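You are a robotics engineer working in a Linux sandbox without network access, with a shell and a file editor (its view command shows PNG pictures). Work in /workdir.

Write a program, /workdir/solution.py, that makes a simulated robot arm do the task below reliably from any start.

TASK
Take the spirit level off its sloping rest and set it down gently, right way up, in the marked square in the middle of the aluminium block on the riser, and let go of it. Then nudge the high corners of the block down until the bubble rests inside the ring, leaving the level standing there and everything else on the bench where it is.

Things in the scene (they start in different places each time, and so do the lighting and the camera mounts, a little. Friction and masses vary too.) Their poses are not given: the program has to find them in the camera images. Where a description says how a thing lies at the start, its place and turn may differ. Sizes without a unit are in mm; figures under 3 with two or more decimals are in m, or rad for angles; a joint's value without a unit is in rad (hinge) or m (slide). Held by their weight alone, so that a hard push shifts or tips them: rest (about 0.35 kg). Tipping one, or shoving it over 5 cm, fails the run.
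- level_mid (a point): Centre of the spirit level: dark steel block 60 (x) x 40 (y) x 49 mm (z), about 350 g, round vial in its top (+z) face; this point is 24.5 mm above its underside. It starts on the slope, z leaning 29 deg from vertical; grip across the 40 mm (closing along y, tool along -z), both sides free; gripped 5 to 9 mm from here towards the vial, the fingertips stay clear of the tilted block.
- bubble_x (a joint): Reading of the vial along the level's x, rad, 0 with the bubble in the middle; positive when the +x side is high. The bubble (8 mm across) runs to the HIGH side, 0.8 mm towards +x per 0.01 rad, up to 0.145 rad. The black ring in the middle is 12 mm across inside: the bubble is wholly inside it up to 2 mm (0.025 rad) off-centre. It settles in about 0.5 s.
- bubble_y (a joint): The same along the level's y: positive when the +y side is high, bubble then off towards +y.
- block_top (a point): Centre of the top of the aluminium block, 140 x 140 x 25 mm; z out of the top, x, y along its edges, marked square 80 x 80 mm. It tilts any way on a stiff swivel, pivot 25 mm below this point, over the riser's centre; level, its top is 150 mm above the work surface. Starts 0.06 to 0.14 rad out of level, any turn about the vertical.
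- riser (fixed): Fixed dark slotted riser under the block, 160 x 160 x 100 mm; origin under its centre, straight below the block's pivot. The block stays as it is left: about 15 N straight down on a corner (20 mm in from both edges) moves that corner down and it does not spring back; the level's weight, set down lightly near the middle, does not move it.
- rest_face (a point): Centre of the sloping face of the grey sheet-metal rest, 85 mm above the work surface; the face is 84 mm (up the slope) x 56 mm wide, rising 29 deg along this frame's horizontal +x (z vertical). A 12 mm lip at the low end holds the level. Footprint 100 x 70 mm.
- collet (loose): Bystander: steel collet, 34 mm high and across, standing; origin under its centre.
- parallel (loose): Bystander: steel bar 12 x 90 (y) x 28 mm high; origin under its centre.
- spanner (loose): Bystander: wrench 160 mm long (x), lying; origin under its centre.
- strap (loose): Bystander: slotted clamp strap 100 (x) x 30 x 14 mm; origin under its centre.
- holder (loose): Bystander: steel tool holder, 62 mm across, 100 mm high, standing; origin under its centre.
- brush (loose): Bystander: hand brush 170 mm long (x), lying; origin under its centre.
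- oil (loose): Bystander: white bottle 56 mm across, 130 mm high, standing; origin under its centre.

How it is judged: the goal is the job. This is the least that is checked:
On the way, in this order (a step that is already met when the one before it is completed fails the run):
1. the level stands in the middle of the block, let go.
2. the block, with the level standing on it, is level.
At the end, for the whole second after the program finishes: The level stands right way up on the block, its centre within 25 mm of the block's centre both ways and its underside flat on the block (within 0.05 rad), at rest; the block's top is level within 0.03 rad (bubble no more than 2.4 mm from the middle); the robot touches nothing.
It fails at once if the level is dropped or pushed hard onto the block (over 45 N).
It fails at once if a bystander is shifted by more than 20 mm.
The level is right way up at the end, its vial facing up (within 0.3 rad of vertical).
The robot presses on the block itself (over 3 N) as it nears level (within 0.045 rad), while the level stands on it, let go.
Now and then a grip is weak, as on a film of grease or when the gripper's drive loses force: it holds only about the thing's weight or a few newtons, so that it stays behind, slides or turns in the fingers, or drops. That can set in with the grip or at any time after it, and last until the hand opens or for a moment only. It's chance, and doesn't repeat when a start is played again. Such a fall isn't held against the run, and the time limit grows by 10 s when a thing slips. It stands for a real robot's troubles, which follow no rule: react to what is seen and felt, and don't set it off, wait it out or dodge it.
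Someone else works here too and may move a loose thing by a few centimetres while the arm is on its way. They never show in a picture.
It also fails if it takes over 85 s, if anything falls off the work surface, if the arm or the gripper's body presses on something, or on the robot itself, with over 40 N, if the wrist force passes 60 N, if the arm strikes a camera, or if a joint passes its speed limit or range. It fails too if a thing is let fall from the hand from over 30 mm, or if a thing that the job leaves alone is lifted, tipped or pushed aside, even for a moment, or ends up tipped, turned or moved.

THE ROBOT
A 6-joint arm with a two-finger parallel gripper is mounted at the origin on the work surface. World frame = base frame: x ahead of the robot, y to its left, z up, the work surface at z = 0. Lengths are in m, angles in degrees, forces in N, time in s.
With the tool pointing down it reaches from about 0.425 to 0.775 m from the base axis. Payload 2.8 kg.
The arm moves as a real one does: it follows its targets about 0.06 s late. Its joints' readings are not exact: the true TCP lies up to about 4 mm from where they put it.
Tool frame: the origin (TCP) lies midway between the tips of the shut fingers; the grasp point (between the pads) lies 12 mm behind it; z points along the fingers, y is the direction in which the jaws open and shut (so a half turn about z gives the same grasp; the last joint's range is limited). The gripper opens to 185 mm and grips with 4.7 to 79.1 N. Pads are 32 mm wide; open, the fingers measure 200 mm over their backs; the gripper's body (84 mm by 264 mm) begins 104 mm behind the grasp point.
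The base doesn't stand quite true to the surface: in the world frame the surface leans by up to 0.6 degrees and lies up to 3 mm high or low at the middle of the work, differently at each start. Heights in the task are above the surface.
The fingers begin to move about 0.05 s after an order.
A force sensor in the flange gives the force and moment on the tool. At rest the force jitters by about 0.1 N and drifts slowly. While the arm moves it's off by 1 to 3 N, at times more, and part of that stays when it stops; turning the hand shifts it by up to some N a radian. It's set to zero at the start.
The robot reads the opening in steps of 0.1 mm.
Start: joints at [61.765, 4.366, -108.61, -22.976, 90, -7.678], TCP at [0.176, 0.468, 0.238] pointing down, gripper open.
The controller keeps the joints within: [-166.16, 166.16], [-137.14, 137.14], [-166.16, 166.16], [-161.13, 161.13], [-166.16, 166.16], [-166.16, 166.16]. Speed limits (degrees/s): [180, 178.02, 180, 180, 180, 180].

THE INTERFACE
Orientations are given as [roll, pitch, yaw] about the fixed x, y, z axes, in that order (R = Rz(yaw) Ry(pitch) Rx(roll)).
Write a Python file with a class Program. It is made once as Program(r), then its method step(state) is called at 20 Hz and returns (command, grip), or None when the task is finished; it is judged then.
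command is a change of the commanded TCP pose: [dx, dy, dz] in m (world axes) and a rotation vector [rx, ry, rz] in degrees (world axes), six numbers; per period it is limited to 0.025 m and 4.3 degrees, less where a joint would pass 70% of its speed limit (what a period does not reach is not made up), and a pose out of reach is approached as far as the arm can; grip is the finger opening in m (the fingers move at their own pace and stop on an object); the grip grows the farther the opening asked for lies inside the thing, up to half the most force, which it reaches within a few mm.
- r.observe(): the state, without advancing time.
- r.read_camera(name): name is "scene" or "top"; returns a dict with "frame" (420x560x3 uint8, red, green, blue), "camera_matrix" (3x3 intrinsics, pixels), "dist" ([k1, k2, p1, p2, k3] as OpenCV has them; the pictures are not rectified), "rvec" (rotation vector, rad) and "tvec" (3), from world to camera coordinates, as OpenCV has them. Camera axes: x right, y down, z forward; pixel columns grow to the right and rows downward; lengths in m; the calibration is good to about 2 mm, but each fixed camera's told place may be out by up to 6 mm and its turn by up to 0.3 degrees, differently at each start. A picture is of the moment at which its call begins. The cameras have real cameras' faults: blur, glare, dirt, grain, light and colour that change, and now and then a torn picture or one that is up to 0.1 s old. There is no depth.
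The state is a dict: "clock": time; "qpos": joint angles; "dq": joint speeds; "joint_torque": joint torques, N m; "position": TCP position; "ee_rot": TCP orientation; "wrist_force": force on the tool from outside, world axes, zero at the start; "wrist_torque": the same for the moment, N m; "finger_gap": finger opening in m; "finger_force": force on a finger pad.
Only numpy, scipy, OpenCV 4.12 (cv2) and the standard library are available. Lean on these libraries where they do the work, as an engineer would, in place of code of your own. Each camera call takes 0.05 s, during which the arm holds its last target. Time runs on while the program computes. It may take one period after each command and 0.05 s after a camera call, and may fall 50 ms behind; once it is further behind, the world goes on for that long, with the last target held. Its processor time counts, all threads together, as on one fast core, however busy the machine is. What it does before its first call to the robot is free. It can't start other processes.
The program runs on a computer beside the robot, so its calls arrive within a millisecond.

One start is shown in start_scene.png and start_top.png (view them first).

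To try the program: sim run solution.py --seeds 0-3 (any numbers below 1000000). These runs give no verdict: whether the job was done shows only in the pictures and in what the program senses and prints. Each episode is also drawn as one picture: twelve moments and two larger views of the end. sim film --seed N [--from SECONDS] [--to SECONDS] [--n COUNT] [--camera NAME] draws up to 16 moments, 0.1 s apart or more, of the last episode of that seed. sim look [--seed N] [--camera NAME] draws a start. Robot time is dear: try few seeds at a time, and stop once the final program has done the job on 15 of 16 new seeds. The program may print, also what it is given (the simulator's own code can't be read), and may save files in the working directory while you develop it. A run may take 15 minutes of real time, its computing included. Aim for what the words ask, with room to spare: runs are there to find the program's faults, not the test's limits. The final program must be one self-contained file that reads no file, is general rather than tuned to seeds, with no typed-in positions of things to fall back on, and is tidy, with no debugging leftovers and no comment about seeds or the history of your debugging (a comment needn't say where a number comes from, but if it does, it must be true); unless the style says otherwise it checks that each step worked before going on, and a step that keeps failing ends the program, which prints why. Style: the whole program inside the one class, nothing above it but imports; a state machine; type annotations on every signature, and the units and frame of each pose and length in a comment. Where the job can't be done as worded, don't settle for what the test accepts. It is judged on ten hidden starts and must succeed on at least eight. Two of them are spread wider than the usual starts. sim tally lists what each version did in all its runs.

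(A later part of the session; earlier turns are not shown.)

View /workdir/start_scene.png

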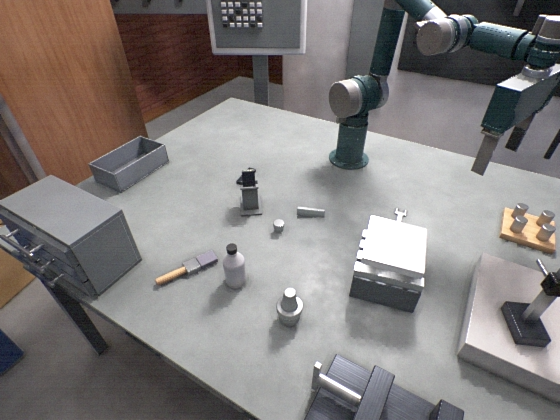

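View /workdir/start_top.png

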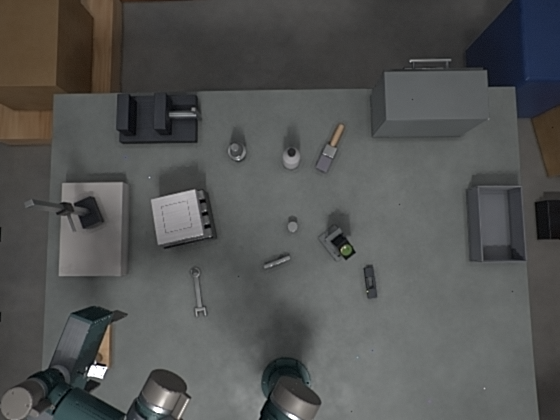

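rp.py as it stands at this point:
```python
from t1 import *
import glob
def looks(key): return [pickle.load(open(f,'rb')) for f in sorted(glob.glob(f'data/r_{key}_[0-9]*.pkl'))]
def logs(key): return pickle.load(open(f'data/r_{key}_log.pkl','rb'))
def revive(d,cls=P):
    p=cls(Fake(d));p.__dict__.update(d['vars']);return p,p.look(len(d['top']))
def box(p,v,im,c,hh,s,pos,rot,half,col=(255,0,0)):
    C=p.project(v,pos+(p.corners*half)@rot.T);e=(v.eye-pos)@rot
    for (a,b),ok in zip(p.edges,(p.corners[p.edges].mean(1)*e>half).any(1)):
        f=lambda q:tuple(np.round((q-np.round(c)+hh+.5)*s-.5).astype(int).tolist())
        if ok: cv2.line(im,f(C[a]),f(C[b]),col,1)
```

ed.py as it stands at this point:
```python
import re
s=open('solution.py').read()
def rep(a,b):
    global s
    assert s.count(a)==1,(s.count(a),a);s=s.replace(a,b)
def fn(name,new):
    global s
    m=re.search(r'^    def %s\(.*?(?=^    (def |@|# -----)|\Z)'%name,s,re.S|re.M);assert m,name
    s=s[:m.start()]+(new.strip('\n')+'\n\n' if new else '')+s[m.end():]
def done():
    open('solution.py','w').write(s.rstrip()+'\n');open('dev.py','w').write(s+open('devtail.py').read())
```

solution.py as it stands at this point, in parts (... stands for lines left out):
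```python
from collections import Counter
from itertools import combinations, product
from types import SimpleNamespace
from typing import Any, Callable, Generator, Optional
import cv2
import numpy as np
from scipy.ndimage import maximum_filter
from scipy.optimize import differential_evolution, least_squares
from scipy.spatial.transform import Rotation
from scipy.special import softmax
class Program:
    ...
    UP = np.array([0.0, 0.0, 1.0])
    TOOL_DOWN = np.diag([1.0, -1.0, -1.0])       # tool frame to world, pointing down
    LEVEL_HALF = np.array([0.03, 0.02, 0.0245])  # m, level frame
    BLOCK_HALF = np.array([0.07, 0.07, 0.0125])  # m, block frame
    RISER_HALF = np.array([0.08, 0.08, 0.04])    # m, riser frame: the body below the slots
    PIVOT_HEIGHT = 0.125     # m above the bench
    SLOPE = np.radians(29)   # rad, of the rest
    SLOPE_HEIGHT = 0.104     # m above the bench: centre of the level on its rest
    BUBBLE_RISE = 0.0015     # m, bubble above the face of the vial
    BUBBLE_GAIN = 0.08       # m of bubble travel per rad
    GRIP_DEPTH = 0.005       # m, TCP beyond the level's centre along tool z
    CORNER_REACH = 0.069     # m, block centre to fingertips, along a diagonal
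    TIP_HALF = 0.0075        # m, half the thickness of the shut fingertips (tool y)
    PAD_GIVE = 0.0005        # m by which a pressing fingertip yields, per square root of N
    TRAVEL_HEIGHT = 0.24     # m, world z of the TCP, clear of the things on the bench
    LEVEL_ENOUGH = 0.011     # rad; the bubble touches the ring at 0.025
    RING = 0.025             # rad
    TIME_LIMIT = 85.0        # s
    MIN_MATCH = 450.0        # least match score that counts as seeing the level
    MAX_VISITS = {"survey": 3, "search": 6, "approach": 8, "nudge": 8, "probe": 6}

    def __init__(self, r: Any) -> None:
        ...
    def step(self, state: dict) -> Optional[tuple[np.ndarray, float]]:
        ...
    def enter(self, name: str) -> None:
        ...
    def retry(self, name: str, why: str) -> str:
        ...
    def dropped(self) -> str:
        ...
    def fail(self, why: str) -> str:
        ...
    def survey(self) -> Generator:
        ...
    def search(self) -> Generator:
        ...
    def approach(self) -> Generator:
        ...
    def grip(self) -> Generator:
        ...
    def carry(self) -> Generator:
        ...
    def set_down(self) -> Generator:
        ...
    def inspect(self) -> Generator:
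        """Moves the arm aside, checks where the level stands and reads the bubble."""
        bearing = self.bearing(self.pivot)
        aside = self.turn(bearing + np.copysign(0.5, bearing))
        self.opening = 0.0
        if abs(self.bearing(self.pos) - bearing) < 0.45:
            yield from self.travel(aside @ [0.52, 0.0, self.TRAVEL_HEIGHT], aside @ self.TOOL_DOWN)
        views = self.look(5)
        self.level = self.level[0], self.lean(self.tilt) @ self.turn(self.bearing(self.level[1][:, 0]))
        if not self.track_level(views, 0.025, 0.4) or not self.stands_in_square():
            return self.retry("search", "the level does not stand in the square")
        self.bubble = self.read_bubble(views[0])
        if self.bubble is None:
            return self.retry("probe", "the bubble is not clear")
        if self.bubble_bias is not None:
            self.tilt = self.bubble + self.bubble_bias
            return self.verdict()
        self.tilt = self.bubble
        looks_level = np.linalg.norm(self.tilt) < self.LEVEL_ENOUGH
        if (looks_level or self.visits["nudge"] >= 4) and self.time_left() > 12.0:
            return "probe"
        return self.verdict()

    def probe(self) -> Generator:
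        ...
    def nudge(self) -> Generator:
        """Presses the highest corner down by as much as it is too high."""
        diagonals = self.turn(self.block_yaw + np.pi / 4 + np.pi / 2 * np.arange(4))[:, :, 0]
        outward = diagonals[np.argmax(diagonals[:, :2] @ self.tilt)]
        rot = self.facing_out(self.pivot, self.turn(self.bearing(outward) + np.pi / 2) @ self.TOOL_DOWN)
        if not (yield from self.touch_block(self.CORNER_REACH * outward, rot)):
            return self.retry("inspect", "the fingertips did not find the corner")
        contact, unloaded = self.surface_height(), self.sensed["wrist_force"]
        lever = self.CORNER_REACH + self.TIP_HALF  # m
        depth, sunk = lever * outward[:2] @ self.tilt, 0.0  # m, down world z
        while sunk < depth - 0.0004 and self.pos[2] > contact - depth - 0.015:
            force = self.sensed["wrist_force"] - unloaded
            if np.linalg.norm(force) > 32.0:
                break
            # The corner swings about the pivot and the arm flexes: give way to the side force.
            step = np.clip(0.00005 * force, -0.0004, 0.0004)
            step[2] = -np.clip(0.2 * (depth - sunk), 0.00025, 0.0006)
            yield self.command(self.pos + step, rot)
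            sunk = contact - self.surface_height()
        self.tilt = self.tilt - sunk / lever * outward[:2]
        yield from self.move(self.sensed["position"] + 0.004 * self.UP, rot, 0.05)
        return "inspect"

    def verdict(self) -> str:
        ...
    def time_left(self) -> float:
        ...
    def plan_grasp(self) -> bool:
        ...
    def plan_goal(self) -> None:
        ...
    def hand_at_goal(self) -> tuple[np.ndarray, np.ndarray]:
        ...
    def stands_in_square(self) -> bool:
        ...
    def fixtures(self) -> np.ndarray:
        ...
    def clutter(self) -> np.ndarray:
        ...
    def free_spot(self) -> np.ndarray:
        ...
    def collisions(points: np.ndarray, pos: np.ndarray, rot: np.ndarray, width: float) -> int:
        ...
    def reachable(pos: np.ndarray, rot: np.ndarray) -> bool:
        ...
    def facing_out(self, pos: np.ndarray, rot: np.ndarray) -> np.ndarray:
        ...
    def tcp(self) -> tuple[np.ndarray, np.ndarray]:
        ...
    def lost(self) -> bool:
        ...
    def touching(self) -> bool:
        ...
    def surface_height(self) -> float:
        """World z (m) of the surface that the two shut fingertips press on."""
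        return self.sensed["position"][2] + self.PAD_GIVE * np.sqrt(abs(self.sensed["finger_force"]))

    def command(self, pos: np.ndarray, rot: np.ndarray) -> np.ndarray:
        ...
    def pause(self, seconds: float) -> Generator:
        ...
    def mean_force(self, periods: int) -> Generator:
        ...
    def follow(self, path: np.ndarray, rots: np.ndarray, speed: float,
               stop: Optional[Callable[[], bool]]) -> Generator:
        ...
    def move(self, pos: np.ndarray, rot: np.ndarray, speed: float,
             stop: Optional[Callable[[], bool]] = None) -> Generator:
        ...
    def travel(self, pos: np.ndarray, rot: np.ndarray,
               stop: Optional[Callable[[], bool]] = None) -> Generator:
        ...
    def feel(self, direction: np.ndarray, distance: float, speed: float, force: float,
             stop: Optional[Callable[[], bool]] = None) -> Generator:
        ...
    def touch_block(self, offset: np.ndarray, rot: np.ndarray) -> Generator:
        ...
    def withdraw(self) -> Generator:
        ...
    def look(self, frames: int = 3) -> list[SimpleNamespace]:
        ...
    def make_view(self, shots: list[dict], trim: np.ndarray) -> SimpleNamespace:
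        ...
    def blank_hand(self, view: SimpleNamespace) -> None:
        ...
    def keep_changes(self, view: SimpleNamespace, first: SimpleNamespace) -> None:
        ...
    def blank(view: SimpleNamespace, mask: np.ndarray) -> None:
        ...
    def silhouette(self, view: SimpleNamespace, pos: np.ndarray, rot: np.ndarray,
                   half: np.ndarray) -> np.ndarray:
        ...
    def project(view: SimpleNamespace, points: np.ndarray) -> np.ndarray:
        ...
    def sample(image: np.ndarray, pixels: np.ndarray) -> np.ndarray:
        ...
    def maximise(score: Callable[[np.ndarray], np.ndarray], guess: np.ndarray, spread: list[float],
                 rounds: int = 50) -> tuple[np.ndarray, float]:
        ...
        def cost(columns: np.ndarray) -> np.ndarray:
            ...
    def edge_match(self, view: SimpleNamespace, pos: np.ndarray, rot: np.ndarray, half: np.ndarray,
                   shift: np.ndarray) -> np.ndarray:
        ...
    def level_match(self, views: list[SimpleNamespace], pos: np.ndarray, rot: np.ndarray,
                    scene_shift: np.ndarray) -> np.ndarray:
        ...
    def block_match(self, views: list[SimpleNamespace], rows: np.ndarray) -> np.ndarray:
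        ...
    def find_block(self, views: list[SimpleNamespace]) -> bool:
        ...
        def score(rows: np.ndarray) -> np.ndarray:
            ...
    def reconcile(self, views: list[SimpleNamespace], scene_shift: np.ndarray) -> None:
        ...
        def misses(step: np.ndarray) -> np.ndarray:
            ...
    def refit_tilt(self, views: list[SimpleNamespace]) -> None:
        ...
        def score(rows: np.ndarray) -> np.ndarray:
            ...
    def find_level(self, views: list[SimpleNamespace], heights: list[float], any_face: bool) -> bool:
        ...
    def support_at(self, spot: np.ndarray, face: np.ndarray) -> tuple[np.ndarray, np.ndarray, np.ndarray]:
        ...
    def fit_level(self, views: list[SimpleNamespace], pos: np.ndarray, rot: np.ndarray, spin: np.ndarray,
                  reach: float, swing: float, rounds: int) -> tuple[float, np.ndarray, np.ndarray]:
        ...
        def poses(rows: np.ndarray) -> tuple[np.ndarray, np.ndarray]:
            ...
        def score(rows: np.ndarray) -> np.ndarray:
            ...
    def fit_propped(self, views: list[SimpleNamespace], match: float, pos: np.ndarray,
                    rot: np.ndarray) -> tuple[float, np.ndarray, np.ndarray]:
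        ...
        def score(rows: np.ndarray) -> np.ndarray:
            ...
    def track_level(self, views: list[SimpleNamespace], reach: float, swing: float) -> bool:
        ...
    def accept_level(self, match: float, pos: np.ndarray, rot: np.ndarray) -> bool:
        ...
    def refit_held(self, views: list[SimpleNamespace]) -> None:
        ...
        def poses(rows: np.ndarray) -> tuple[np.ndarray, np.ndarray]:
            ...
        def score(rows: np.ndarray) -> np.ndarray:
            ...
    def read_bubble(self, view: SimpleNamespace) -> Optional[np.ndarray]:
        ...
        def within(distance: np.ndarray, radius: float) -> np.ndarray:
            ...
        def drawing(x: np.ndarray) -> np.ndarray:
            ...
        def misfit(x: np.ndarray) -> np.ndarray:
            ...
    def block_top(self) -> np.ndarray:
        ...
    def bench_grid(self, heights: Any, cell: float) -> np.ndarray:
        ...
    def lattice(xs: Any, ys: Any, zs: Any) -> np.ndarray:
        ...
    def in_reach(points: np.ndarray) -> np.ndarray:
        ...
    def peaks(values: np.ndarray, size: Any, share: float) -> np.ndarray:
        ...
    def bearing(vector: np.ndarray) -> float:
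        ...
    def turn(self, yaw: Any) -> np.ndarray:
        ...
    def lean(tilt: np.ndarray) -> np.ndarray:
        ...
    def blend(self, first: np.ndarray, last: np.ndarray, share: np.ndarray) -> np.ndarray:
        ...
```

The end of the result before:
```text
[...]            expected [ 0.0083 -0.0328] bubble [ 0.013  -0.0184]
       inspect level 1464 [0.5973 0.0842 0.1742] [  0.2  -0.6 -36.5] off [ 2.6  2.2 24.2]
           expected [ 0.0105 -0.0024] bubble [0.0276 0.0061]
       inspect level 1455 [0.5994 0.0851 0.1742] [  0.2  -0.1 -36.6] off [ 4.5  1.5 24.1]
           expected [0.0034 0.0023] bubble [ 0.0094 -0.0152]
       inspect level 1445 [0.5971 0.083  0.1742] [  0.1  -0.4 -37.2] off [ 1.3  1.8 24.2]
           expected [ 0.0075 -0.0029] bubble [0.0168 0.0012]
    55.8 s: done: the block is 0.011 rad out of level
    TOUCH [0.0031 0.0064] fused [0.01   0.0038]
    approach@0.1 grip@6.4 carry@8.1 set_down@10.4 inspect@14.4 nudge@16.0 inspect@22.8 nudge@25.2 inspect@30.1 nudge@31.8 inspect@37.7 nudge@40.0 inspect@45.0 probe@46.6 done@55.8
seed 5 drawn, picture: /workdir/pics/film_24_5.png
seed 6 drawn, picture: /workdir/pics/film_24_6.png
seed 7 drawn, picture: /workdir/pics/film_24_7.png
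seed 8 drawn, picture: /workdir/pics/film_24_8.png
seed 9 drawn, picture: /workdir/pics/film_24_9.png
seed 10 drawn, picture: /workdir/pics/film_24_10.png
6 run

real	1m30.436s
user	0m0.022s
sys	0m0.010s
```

```bash
cd /workdir; cat > a3.py <<'E'
from rp import *
import sys
o=[]
for k in sys.argv[1:]:
    log,_=logs(k);cur=None;S=[]
    for i,l in enumerate(log):
        if l['tag']=='nudge' and l['finger_force']>0 and cur is None: cur=[log[i-1]];S.append(cur)
        if cur is not None:
            cur.append(l)
            if l['finger_force']==0: cur=None
    for c in S:
        im=np.full((260,400,3),255,np.uint8)
        for m in range(13): cv2.line(im,(20+m*30,0),(20+m*30,260),(210,210,210))
        for m in range(6): cv2.line(im,(0,250-m*40),(400,250-m*40),(210,210,210))
        q=np.array([[20+(c[0]['position'][2]-l['position'][2])*3e4,250-l['finger_force']*20] for l in c]).astype(np.int32)
        cv2.polylines(im,[q],False,(200,0,0));[cv2.circle(im,tuple(a.tolist()),2,(0,0,200)) for a in q];cv2.putText(im,k+' %.0f'%c[0]['clock'],(250,20),0,.5,(0,0,0));o.append(im)
save('fit',grid(o,4))
E
python3 a3.py 0.01328 0.02795 0.00403 0.01713 0.00102 0.03928
```

View /workdir/pics/fit.png

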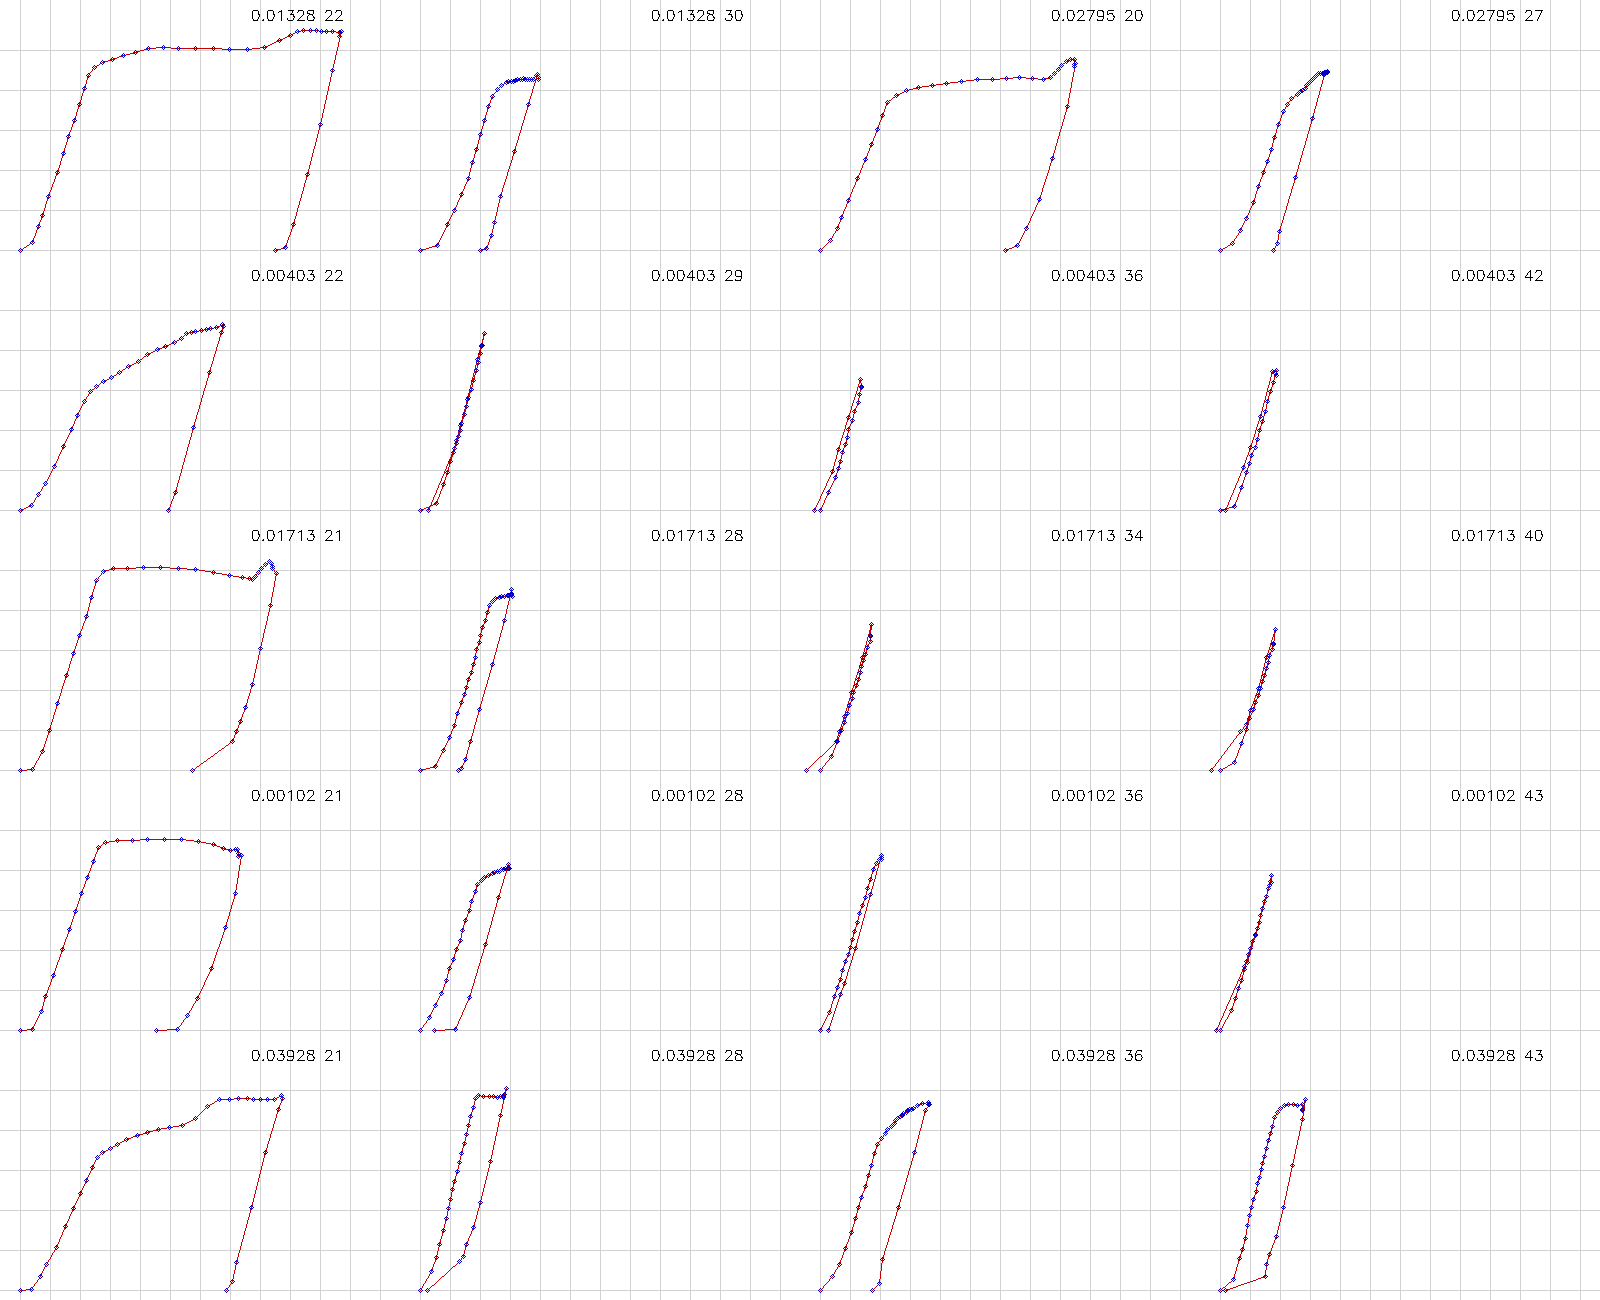

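```bash
cd /workdir; cat > e2.py <<'E'
from ed import *
rep('''PAD_GIVE = 0.0005        # m by which a pressing fingertip yields, per square root of N''','''PAD_GIVE = 0.00018       # m by which a pressing fingertip yields per N on its pad''')
rep('self.PAD_GIVE * np.sqrt(abs(self.sensed["finger_force"]))','self.PAD_GIVE * self.sensed["finger_force"]')
rep('sunk < depth - 0.0004 and','sunk < depth and')
rep('''            # The corner swings about the pivot and the arm flexes: give way to the side force.
''','''            # The corner swings and the arm flexes: give way sideways, and keep the hand upright.
''')
rep('''            yield self.command(self.pos + step, rot)
''','''            righting = Rotation.from_matrix(rot @ self.tcp()[1].T) ** 0.15
            yield self.command(self.pos + step, righting.as_matrix() @ self.rot)
''')
rep('BUBBLE_RISE = 0.0015','BUBBLE_RISE = 0.0022')
rep('LEVEL_ENOUGH = 0.011','LEVEL_ENOUGH = 0.012')
rep('np.linalg.norm(self.tilt) < self.LEVEL_ENOUGH','np.linalg.norm(self.tilt) < 1.25 * self.LEVEL_ENOUGH')
done()
E
python3 e2.py && sim run dev.py --seeds 11-18 | grep -v drawn
```

```text
seed 11: ran (42.94 s, 2.04 s of it while the program computed)
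  peaks (forces smoothed over 0.04 s; joint_speed as a share of its limit): {'wrist_N': 20.1, 'joint_speed': 0.63}
  printed:
    key 0.01402
       survey level 1254 [ 0.5412 -0.1892  0.104 ] [  0.  -29.  -36.5] off 
       approach level 960 [ 0.5425 -0.1889  0.104 ] [  0.  -29.  -36.3] off 
       inspect level 1466 [0.4219 0.3191 0.1742] [-6.3  2.1  9.4] off [-3.4 -1.3 24.2]
           expected [-0.0167 -0.1153] bubble [-0.0211 -0.09  ]
       inspect level 1405 [0.4229 0.3144 0.1742] [-1.3 -1.4  9.5] off [-0.3 -1.8 24.2]
           expected [ 0.0278 -0.0191] bubble [-0.0116 -0.0151]
       inspect level 1513 [0.4216 0.3132 0.1742] [ 0.   0.  10.5] off [-3.  -1.6 24.2]
           expected [-0.0008  0.0006] bubble [0.0072 0.0069]
    41.6 s: done: the block is 0.006 rad out of level
    TOUCH [ 0.0041 -0.0015] fused [0.0057 0.0027]
    approach@0.1 grip@6.5 carry@8.4 set_down@11.2 inspect@15.6 nudge@17.0 inspect@23.7 nudge@25.8 inspect@31.2 probe@33.3 done@41.6
seed 12: ran (32.57 s, 1.72 s of it while the program computed)
  peaks (forces smoothed over 0.04 s; joint_speed as a share of its limit): {'wrist_N': 21.91, 'joint_speed': 0.52}
  printed:
    key 0.00152
       survey level 1374 [0.5585 0.2742 0.104 ] [  0.  -29.   -3.4] off 
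       approach level 1276 [0.557  0.2741 0.104 ] [ -0.  -29.   -3.3] off 
       inspect level 1331 [ 0.5309 -0.2038  0.1743] [ -2.7  -4.4 -27.2] off [ 2.3  1.1 24.7]
           expected [ 0.0481 -0.0754] bubble [ 0.0433 -0.0671]
       inspect level 1421 [ 0.5352 -0.2053  0.1743] [  1.   -0.6 -26.6] off [ 6.  -0.  24.2]
           expected [0.017  0.0104] bubble [-0.0038  0.0109]
    31.3 s: done: the block is 0.012 rad out of level
    TOUCH [-0.0039  0.0114] fused [-0.0038  0.0112]
    approach@0.1 grip@5.5 carry@7.3 set_down@9.9 inspect@13.8 nudge@15.0 inspect@20.8 probe@22.5 done@31.3
seed 13: ran (32.11 s, 1.81 s of it while the program computed)
  peaks (forces smoothed over 0.04 s; joint_speed as a share of its limit): {'wrist_N': 21.45, 'joint_speed': 0.49}
  printed:
    key 0.01685
       survey level 1427 [0.5736 0.2993 0.104 ] [  0.  -29.   -2.5] off 
       approach level 1346 [0.5742 0.2995 0.104 ] [  0.  -29.   -2.3] off 
       inspect level 1388 [ 0.5132 -0.0474  0.1745] [1.2 1.6 4.1] off [-4.1  2.7 24.3]
           expected [-0.0292  0.0182] bubble [0.0622 0.0023]
       inspect level 1382 [ 0.5176 -0.048   0.1745] [ 1.9 -1.6  5.4] off [ 2.9  2.4 24.4]
           expected [0.0246 0.0348] bubble [0.0042 0.0101]
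    30.8 s: done: the block is 0.009 rad out of level
    TOUCH [-0.0058  0.0075] fused [-0.0008  0.0088]
    approach@0.1 grip@5.6 carry@7.5 set_down@9.8 inspect@13.9 nudge@15.1 inspect@21.1 probe@23.0 done@30.8
seed 14: ran (40.54 s, 2.04 s of it while the program computed)
  peaks (forces smoothed over 0.04 s; joint_speed as a share of its limit): {'wrist_N': 21.47, 'joint_speed': 0.69}
  printed:
    key 0.01170
       survey level 1299 [0.4901 0.224  0.104 ] [  0.  -29.   21.6] off 
       approach level 1231 [0.4927 0.2247 0.104 ] [ -0.  -29.   21.4] off 
       inspect level 1667 [ 0.5929 -0.0586  0.1743] [ -4.4  -3.5 -50. ] off [ 6.5  5.8 25.4]
           expected [-0.0184 -0.096 ] bubble [-0.0411 -0.0977]
       inspect level 1611 [ 0.5895 -0.0641  0.1743] [ -1.3   1.3 -47.8] off [ 3.   8.  24.2]
           expected [-0.033   0.0028] bubble [0.0065 0.0144]
       inspect level 1625 [ 0.5897 -0.0624  0.1743] [  0.1  -0.3 -49. ] off [ 5.5  7.7 24.3]
           expected [ 0.0051 -0.0021] bubble [ 0.011  -0.0029]
    39.2 s: done: the block is 0.009 rad out of level
    TOUCH [ 0.0039 -0.0068] fused [ 0.0074 -0.0049]
    approach@0.1 grip@5.6 carry@7.1 set_down@9.9 inspect@13.7 nudge@15.2 inspect@21.0 nudge@22.3 inspect@27.6 probe@29.6 done@39.2
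seed 15: ran (50.52 s, 2.37 s of it while the program computed)
  peaks (forces smoothed over 0.04 s; joint_speed as a share of its limit): {'wrist_N': 23.19, 'joint_speed': 0.7}
  printed:
    key 0.00767
       survey level 1197 [ 0.4112 -0.1667  0.104 ] [  0.  -29.   -5.7] off 
       approach level 1164 [ 0.4118 -0.1661  0.104 ] [  0.  -29.   -6.5] off 
    11.9 s: the level has slid 0.022 m and turned 0.03 rad in the fingers
       inspect level 1450 [0.5708 0.2037 0.1742] [-4.9 -3.9 17.1] off [11.1  3.  24. ]
           expected [ 0.091  -0.0623] bubble [ 0.0982 -0.0655]
       inspect level 1720 [0.5753 0.1997 0.1742] [-0.4  0.5 16.1] off [10.5  1.8 24.3]
           expected [-0.0054 -0.0098] bubble [-0.0133 -0.0094]
       inspect level 1705 [0.574  0.1989 0.1742] [ 0.3  0.3 16.6] off [ 9.1  2.1 24.2]
           expected [-0.0061  0.0039] bubble [0.0061 0.0119]
    TOUCH [0.0058 0.0092] fused [0.006  0.0105]
       inspect level 1691 [0.5748 0.1993 0.1742] [-0.1  0.1 16.4] off [10.1  1.9 24.2]
           expected [-0.0007 -0.0018] bubble [-0.0031  0.001 ]
    48.4 s: done: the block is 0.003 rad out of level
    approach@0.1 grip@6.9 carry@8.7 set_down@11.9 inspect@16.0 nudge@17.3 inspect@24.3 nudge@26.2 inspect@31.3 probe@33.2 nudge@42.5 inspect@46.2 done@48.4
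seed 16: ran (46.29 s, 2.29 s of it while the program computed)
  peaks (forces smoothed over 0.04 s; joint_speed as a share of its limit): {'wrist_N': 22.39, 'joint_speed': 0.7}
  printed:
    key 0.01257
       survey level 1205 [0.4044 0.2944 0.104 ] [  0.  -29.   22.4] off 
       approach level 1212 [0.4046 0.2949 0.104 ] [  0.  -29.   22.3] off 
    10.7 s: the level has slid 0.006 m and turned -0.04 rad in the fingers
       inspect level 1036 [ 0.4354 -0.136   0.1745] [  1.8   1.4 -56. ] off [-1.8 -1.  24.6]
           expected [0.0114 0.0384] bubble [0.0452 0.0678]
       inspect level 1086 [ 0.4377 -0.1307  0.1745] [  1.4  -1.3 -53.8] off [ 2.8 -0.4 24.4]
           expected [ 0.0327 -0.0057] bubble [ 0.0161 -0.0094]
       inspect level 1053 [ 0.439  -0.1332  0.1745] [ -0.4  -0.2 -53. ] off [ 1.  -2.2 24.5]
           expected [-0.0034 -0.0061] bubble [-0.0131  0.0091]
       inspect level 1052 [ 0.4378 -0.1326  0.1745] [  0.3   0.2 -56.8] off [ 0.9 -0.6 24.5]
           expected [0.0027 0.0064] bubble [0.0022 0.0024]
    45.0 s: done: the block is 0.003 rad out of level
    TOUCH [-0.0039  0.0028] fused [-0.0008  0.0026]
    approach@0.1 grip@5.5 carry@7.3 set_down@10.7 inspect@14.8 nudge@15.9 inspect@21.7 nudge@23.2 inspect@28.1 nudge@29.8 inspect@34.3 probe@35.9 done@45.0
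seed 17: ran (41.98 s, 1.83 s of it while the program computed)
  peaks (forces smoothed over 0.04 s; joint_speed as a share of its limit): {'wrist_N': 17.26, 'joint_speed': 0.7}
  printed:
    key 0.01943
       survey level 1464 [ 0.4179 -0.2494  0.104 ] [  0.  -29.    2.6] off 
       approach level 1425 [ 0.418  -0.2492  0.104 ] [  0.  -29.    2.3] off 
       inspect level 1627 [0.57   0.2155 0.174 ] [ 7.3 -4.2 40. ] off [ 2.5  2.  24.1]
           expected [-0.0302  0.144 ] bubble [-0.0148  0.1114]
       inspect level 1677 [0.5676 0.2202 0.174 ] [ 0.8  0.9 40.8] off [-0.5  1.6 23.9]
           expected [-0.0203  0.0009] bubble [0.0114 0.0071]
    TOUCH [0.0077 0.0089] fused [0.0096 0.008 ]
       inspect level 1649 [0.5683 0.2211 0.174 ] [ 0.4 -0.3 40.1] off [ 1.6  1.3 23.9]
           expected [0.0003 0.0085] bubble [-0.0004 -0.003 ]
    40.0 s: done: the block is 0.003 rad out of level
    approach@0.1 grip@6.7 carry@8.6 set_down@11.8 inspect@15.3 nudge@16.6 inspect@22.9 probe@24.9 nudge@34.4 inspect@38.3 done@40.0
seed 18: ran (33.02 s, 1.57 s of it while the program computed)
  peaks (forces smoothed over 0.04 s; joint_speed as a share of its limit): {'wrist_N': 22.38, 'joint_speed': 0.55}
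  printed:
    key 0.00148
       survey level 1278 [0.565  0.1603 0.104 ] [ -0.  -29.  -17.1] off 
       approach level 1206 [0.565  0.1601 0.104 ] [ -0.  -29.  -16.5] off 
       inspect level 1280 [ 0.459  -0.2938  0.1741] [  3.8  -6.7 -59.9] off [ 6.6  4.8 24.6]
           expected [ 0.1143 -0.0696] bubble [ 0.1174 -0.067 ]
       inspect level 1262 [ 0.4652 -0.2998  0.1741] [ -1.5  -1.2 -62.1] off [ 4.5  1.2 24.2]
           expected [-0.012  -0.0313] bubble [0.0016 0.0107]
    31.7 s: done: the block is 0.008 rad out of level
    TOUCH [-0.0119  0.0015] fused [-0.0052  0.0061]
    approach@0.1 grip@5.7 carry@7.5 set_down@10.2 inspect@14.6 nudge@15.7 inspect@21.7 probe@23.3 done@31.7
8 run
```

```bash
cd /workdir; cat > a4.py <<'E'
from rp import *
o=[]
for k in('0.00767','0.01257','0.01943','0.01170'):
    log,_=logs(k);dq=np.array([l['dq'] for l in log]);i=abs(dq).max(1).argmax();print(k,abs(dq).max(0),log[i]['tag'],log[i]['clock'],log[i]['qpos'],'minq3',min(l['qpos'][2] for l in log))
    if k in('0.00767',):
        for l in log[::2]:
            if l['tag'] in('carry','set_down'): print(l['tag'],round(l['clock'],2),l['position'],round(l['finger_gap'],4),round(l['finger_force'],1),l['wrist_force'].round(1))
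    d=[d for d in looks(k) if d['vars']['state']=='set_down'][0];p,V=revive(d);pos,rot=p.tcp()
    for v in V:
        c=p.project(v,pos);im=crop(v.rgb,c,32,6).copy();box(p,v,im,c,32,6,pos+rot@p.held[0],rot@p.held[1],p.LEVEL_HALF);o.append(im)
for k in('0.01685','0.01257','0.01943','0.01328'):
    d=looks(k)[1];p,V=revive(d)
    for v in V:
        c=p.project(v,p.pivot);im=cv2.resize(crop(v.rgb,c,48,4),(388,388)).copy();R=p.lean(p.tilt)@p.turn(p.block_yaw)
        box(p,v,im,c,48,4,p.pivot+.0125*R[:,2],R,p.BLOCK_HALF);box(p,v,im,c,48,4,p.pivot-[0,0,.085],p.turn(p.block_yaw),p.RISER_HALF,(0,255,0));o.append(cv2.resize(im,(390,390)))
save('fit',grid(o,4))
E
python3 a4.py
```

View /workdir/pics/fit.png

```text
0.00767 [ 65.582 113.88  100.258 126.361  27.6    70.255] carry 9.6667 [ -40.11    11.651 -156.861 -102.296  105.656  -30.58 ] minq3 -166.13193604877387
carry 8.77 [ 0.422 -0.17   0.107] 0.04 39.3 [ 0.3 -1.9 -2.2]
carry 8.87 [ 0.422 -0.17   0.108] 0.04 39.3 [ 0.4 -1.7 -2.1]
carry 8.97 [ 0.422 -0.169  0.11 ] 0.04 39.3 [ 0.6 -2.  -2.5]
carry 9.07 [ 0.421 -0.169  0.115] 0.04 39.3 [ 0.5 -2.3 -2.5]
carry 9.17 [ 0.422 -0.169  0.12 ] 0.04 39.3 [ 1.  -1.8 -1.9]
carry 9.27 [ 0.422 -0.169  0.123] 0.04 39.3 [ 0.7 -1.8 -2. ]
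carry 9.37 [ 0.42  -0.168  0.122] 0.04 39.3 [ 0.4 -1.4 -5.5]
carry 9.47 [ 0.419 -0.167  0.133] 0.04 39.3 [ 0.2 -1.7 -6.7]
carry 9.57 [ 0.421 -0.168  0.161] 0.04 39.3 [-0.6 -2.8 -2.3]
carry 9.67 [ 0.422 -0.169  0.187] 0.04 39.3 [-1.1 -2.1 -3.8]
carry 9.77 [ 0.429 -0.164  0.21 ] 0.04 39.3 [-5.5 -7.7 -1.1]
carry 9.87 [ 0.455 -0.139  0.217] 0.04 39.3 [ 2.  -1.5  0.3]
carry 9.97 [ 0.478 -0.108  0.213] 0.04 39.3 [ 2.3 -1.6 -2.3]
carry 10.07 [ 0.498 -0.075  0.211] 0.04 39.3 [ 3.8 -1.4 -2. ]
carry 10.17 [ 0.516 -0.042  0.212] 0.04 39.3 [ 0.9 -5.6 -2.9]
carry 10.27 [ 0.531 -0.008  0.212] 0.04 39.3 [-0.4 -3.1 -1.7]
carry 10.37 [0.544 0.028 0.212] 0.04 39.3 [ 0.5 -1.  -2.3]
carry 10.47 [0.553 0.064 0.212] 0.04 39.3 [ 1.4 -1.3 -1.6]
carry 10.57 [0.561 0.101 0.212] 0.04 39.3 [ 1.7 -0.7 -2.3]
carry 10.67 [0.565 0.139 0.212] 0.04 39.3 [ 1.4 -0.5 -3.4]
carry 10.77 [0.569 0.175 0.212] 0.04 39.3 [ 1.6  1.4 -0.3]
carry 10.87 [0.571 0.193 0.201] 0.04 39.3 [ 1.7  3.1 -3.1]
carry 10.97 [0.568 0.193 0.186] 0.04 39.3 [-0.4 -0.5 -6.7]
carry 11.07 [0.567 0.192 0.184] 0.04 39.3 [ 0.8 -0.8 -2.2]
carry 11.17 [0.568 0.192 0.185] 0.04 39.3 [ 0.6 -1.4 -2.4]
carry 11.27 [0.568 0.191 0.185] 0.04 39.3 [ 1.6 -1.  -2. ]
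carry 11.37 [0.566 0.19  0.188] 0.04 39.3 [ 0.6 -1.9 -4.8]
carry 11.47 [0.565 0.191 0.197] 0.04 39.3 [ 1.4 -1.8 -3. ]
carry 11.57 [0.565 0.193 0.208] 0.04 39.3 [ 1.  -0.5 -1.1]
carry 11.67 [0.563 0.195 0.213] 0.04 39.3 [ 0.5 -1.1 -2.2]
carry 11.77 [0.563 0.196 0.215] 0.04 39.3 [ 1.1 -1.4 -2.3]
carry 11.87 [0.562 0.196 0.215] 0.04 39.3 [ 1.4 -1.6 -3. ]
set_down 12.43 [0.562 0.196 0.215] 0.04 39.3 [ 0.7 -1.7 -2.3]
set_down 12.53 [0.564 0.197 0.215] 0.04 39.3 [-0.3 -2.4 -3. ]
set_down 12.62 [0.571 0.199 0.215] 0.04 39.3 [-0.1 -1.6 -2.8]
set_down 12.72 [0.578 0.202 0.215] 0.04 39.3 [ 2.5 -0.5 -2.4]
set_down 12.82 [0.581 0.203 0.215] 0.04 39.3 [ 1.9 -0.9 -3.5]
set_down 12.93 [0.581 0.203 0.215] 0.04 39.3 [ 0.6 -1.6 -3.2]
set_down 13.03 [0.581 0.203 0.214] 0.04 39.3 [ 0.7 -0.9 -1.5]
set_down 13.12 [0.581 0.203 0.211] 0.04 39.3 [-0.1 -1.3 -2.4]
set_down 13.22 [0.58  0.203 0.207] 0.04 39.3 [ 1.2 -1.2 -1.9]
set_down 13.32 [0.58  0.203 0.204] 0.04 39.3 [ 0.7 -1.8 -2.7]
set_down 13.43 [0.58  0.203 0.202] 0.04 39.3 [ 0.9 -0.9 -2.4]
set_down 13.53 [0.58  0.203 0.199] 0.04 39.3 [ 0.7 -0.6 -3. ]
set_down 13.62 [0.58  0.202 0.196] 0.0399 33.3 [ 0.1 -0.8 -1. ]
set_down 13.72 [0.58  0.202 0.194] 0.0399 39.5 [ 1.1 -1.3 -3.3]
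set_down 13.82 [0.58  0.202 0.191] 0.0399 39.5 [ 1.5 -1.6 -2.6]
set_down 13.93 [0.58  0.202 0.189] 0.0399 39.5 [ 0.4 -0.7 -3.2]
set_down 14.03 [0.58  0.202 0.19 ] 0.0399 39.5 [ 0.8 -1.  -2.7]
set_down 14.12 [0.581 0.203 0.189] 0.0399 39.6 [ 0.7 -1.  -3. ]
set_down 14.22 [0.58  0.202 0.188] 0.0399 39.6 [ 0.3 -1.3 -2.6]
set_down 14.32 [0.58  0.202 0.187] 0.0399 39.5 [ 1.  -1.6 -2.8]
set_down 14.43 [0.58  0.202 0.186] 0.0399 39.5 [ 1.2 -1.  -2.5]
set_down 14.53 [0.58  0.202 0.185] 0.0399 39.5 [ 0.8 -1.  -2.4]
set_down 14.62 [0.58  0.202 0.184] 0.0399 39.5 [ 0.8 -0.6 -2.8]
set_down 14.72 [0.58  0.202 0.183] 0.0399 39.5 [ 0.7 -1.4 -2.4]
set_down 14.82 [0.58  0.202 0.182] 0.0399 39.5 [ 1.1 -1.2 -2.1]
set_down 14.93 [0.58  0.202 0.182] 0.0399 39.5 [ 0.8 -1.5 -2.4]
set_down 15.03 [0.58  0.202 0.181] 0.0399 39.5 [ 0.8 -1.1 -1.9]
set_down 15.12 [0.581 0.203 0.18 ] 0.0399 39.6 [-0.1 -1.   2. ]
set_down 15.22 [0.581 0.203 0.18 ] 0.0439 0.0 [ 0.9 -1.   0.6]
set_down 15.32 [0.581 0.203 0.18 ] 0.0603 0.0 [ 0.8 -1.2  0.6]
set_down 15.43 [0.581 0.203 0.18 ] 0.0688 0.0 [ 1.1 -1.3  1. ]
set_down 15.53 [0.581 0.203 0.18 ] 0.0699 0.0 [ 0.9 -1.3  1. ]
set_down 15.62 [0.578 0.202 0.179] 0.07 0.0 [ 0.7 -1.3 -1.6]
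set_down 15.72 [0.576 0.203 0.189] 0.07 0.0 [ 1.1 -1.5 -1.9]
set_down 15.82 [0.576 0.204 0.208] 0.07 0.0 [1.1 0.1 0.7]
set_down 15.93 [0.577 0.206 0.226] 0.07 0.0 [ 1.4 -2.   2.3]
0.01257 [ 48.864 112.821  67.878 126.204   9.436  89.246] approach 2.6917 [  32.032    3.328 -149.037  -92.223   85.849    7.517] minq3 -157.43351668003015
0.01943 [ 56.75  101.943  93.034 125.819  15.794  71.506] carry 9.5667 [ -51.886    7.247 -145.123  -79.867  113.251  -50.714] minq3 -154.07333686749843
0.01170 [ 46.597 105.095  76.211 124.029  17.7    66.129] carry 8.0333 [  16.302   18.903 -140.649  -97.482   92.547   -4.524] minq3 -150.30244424861996
```

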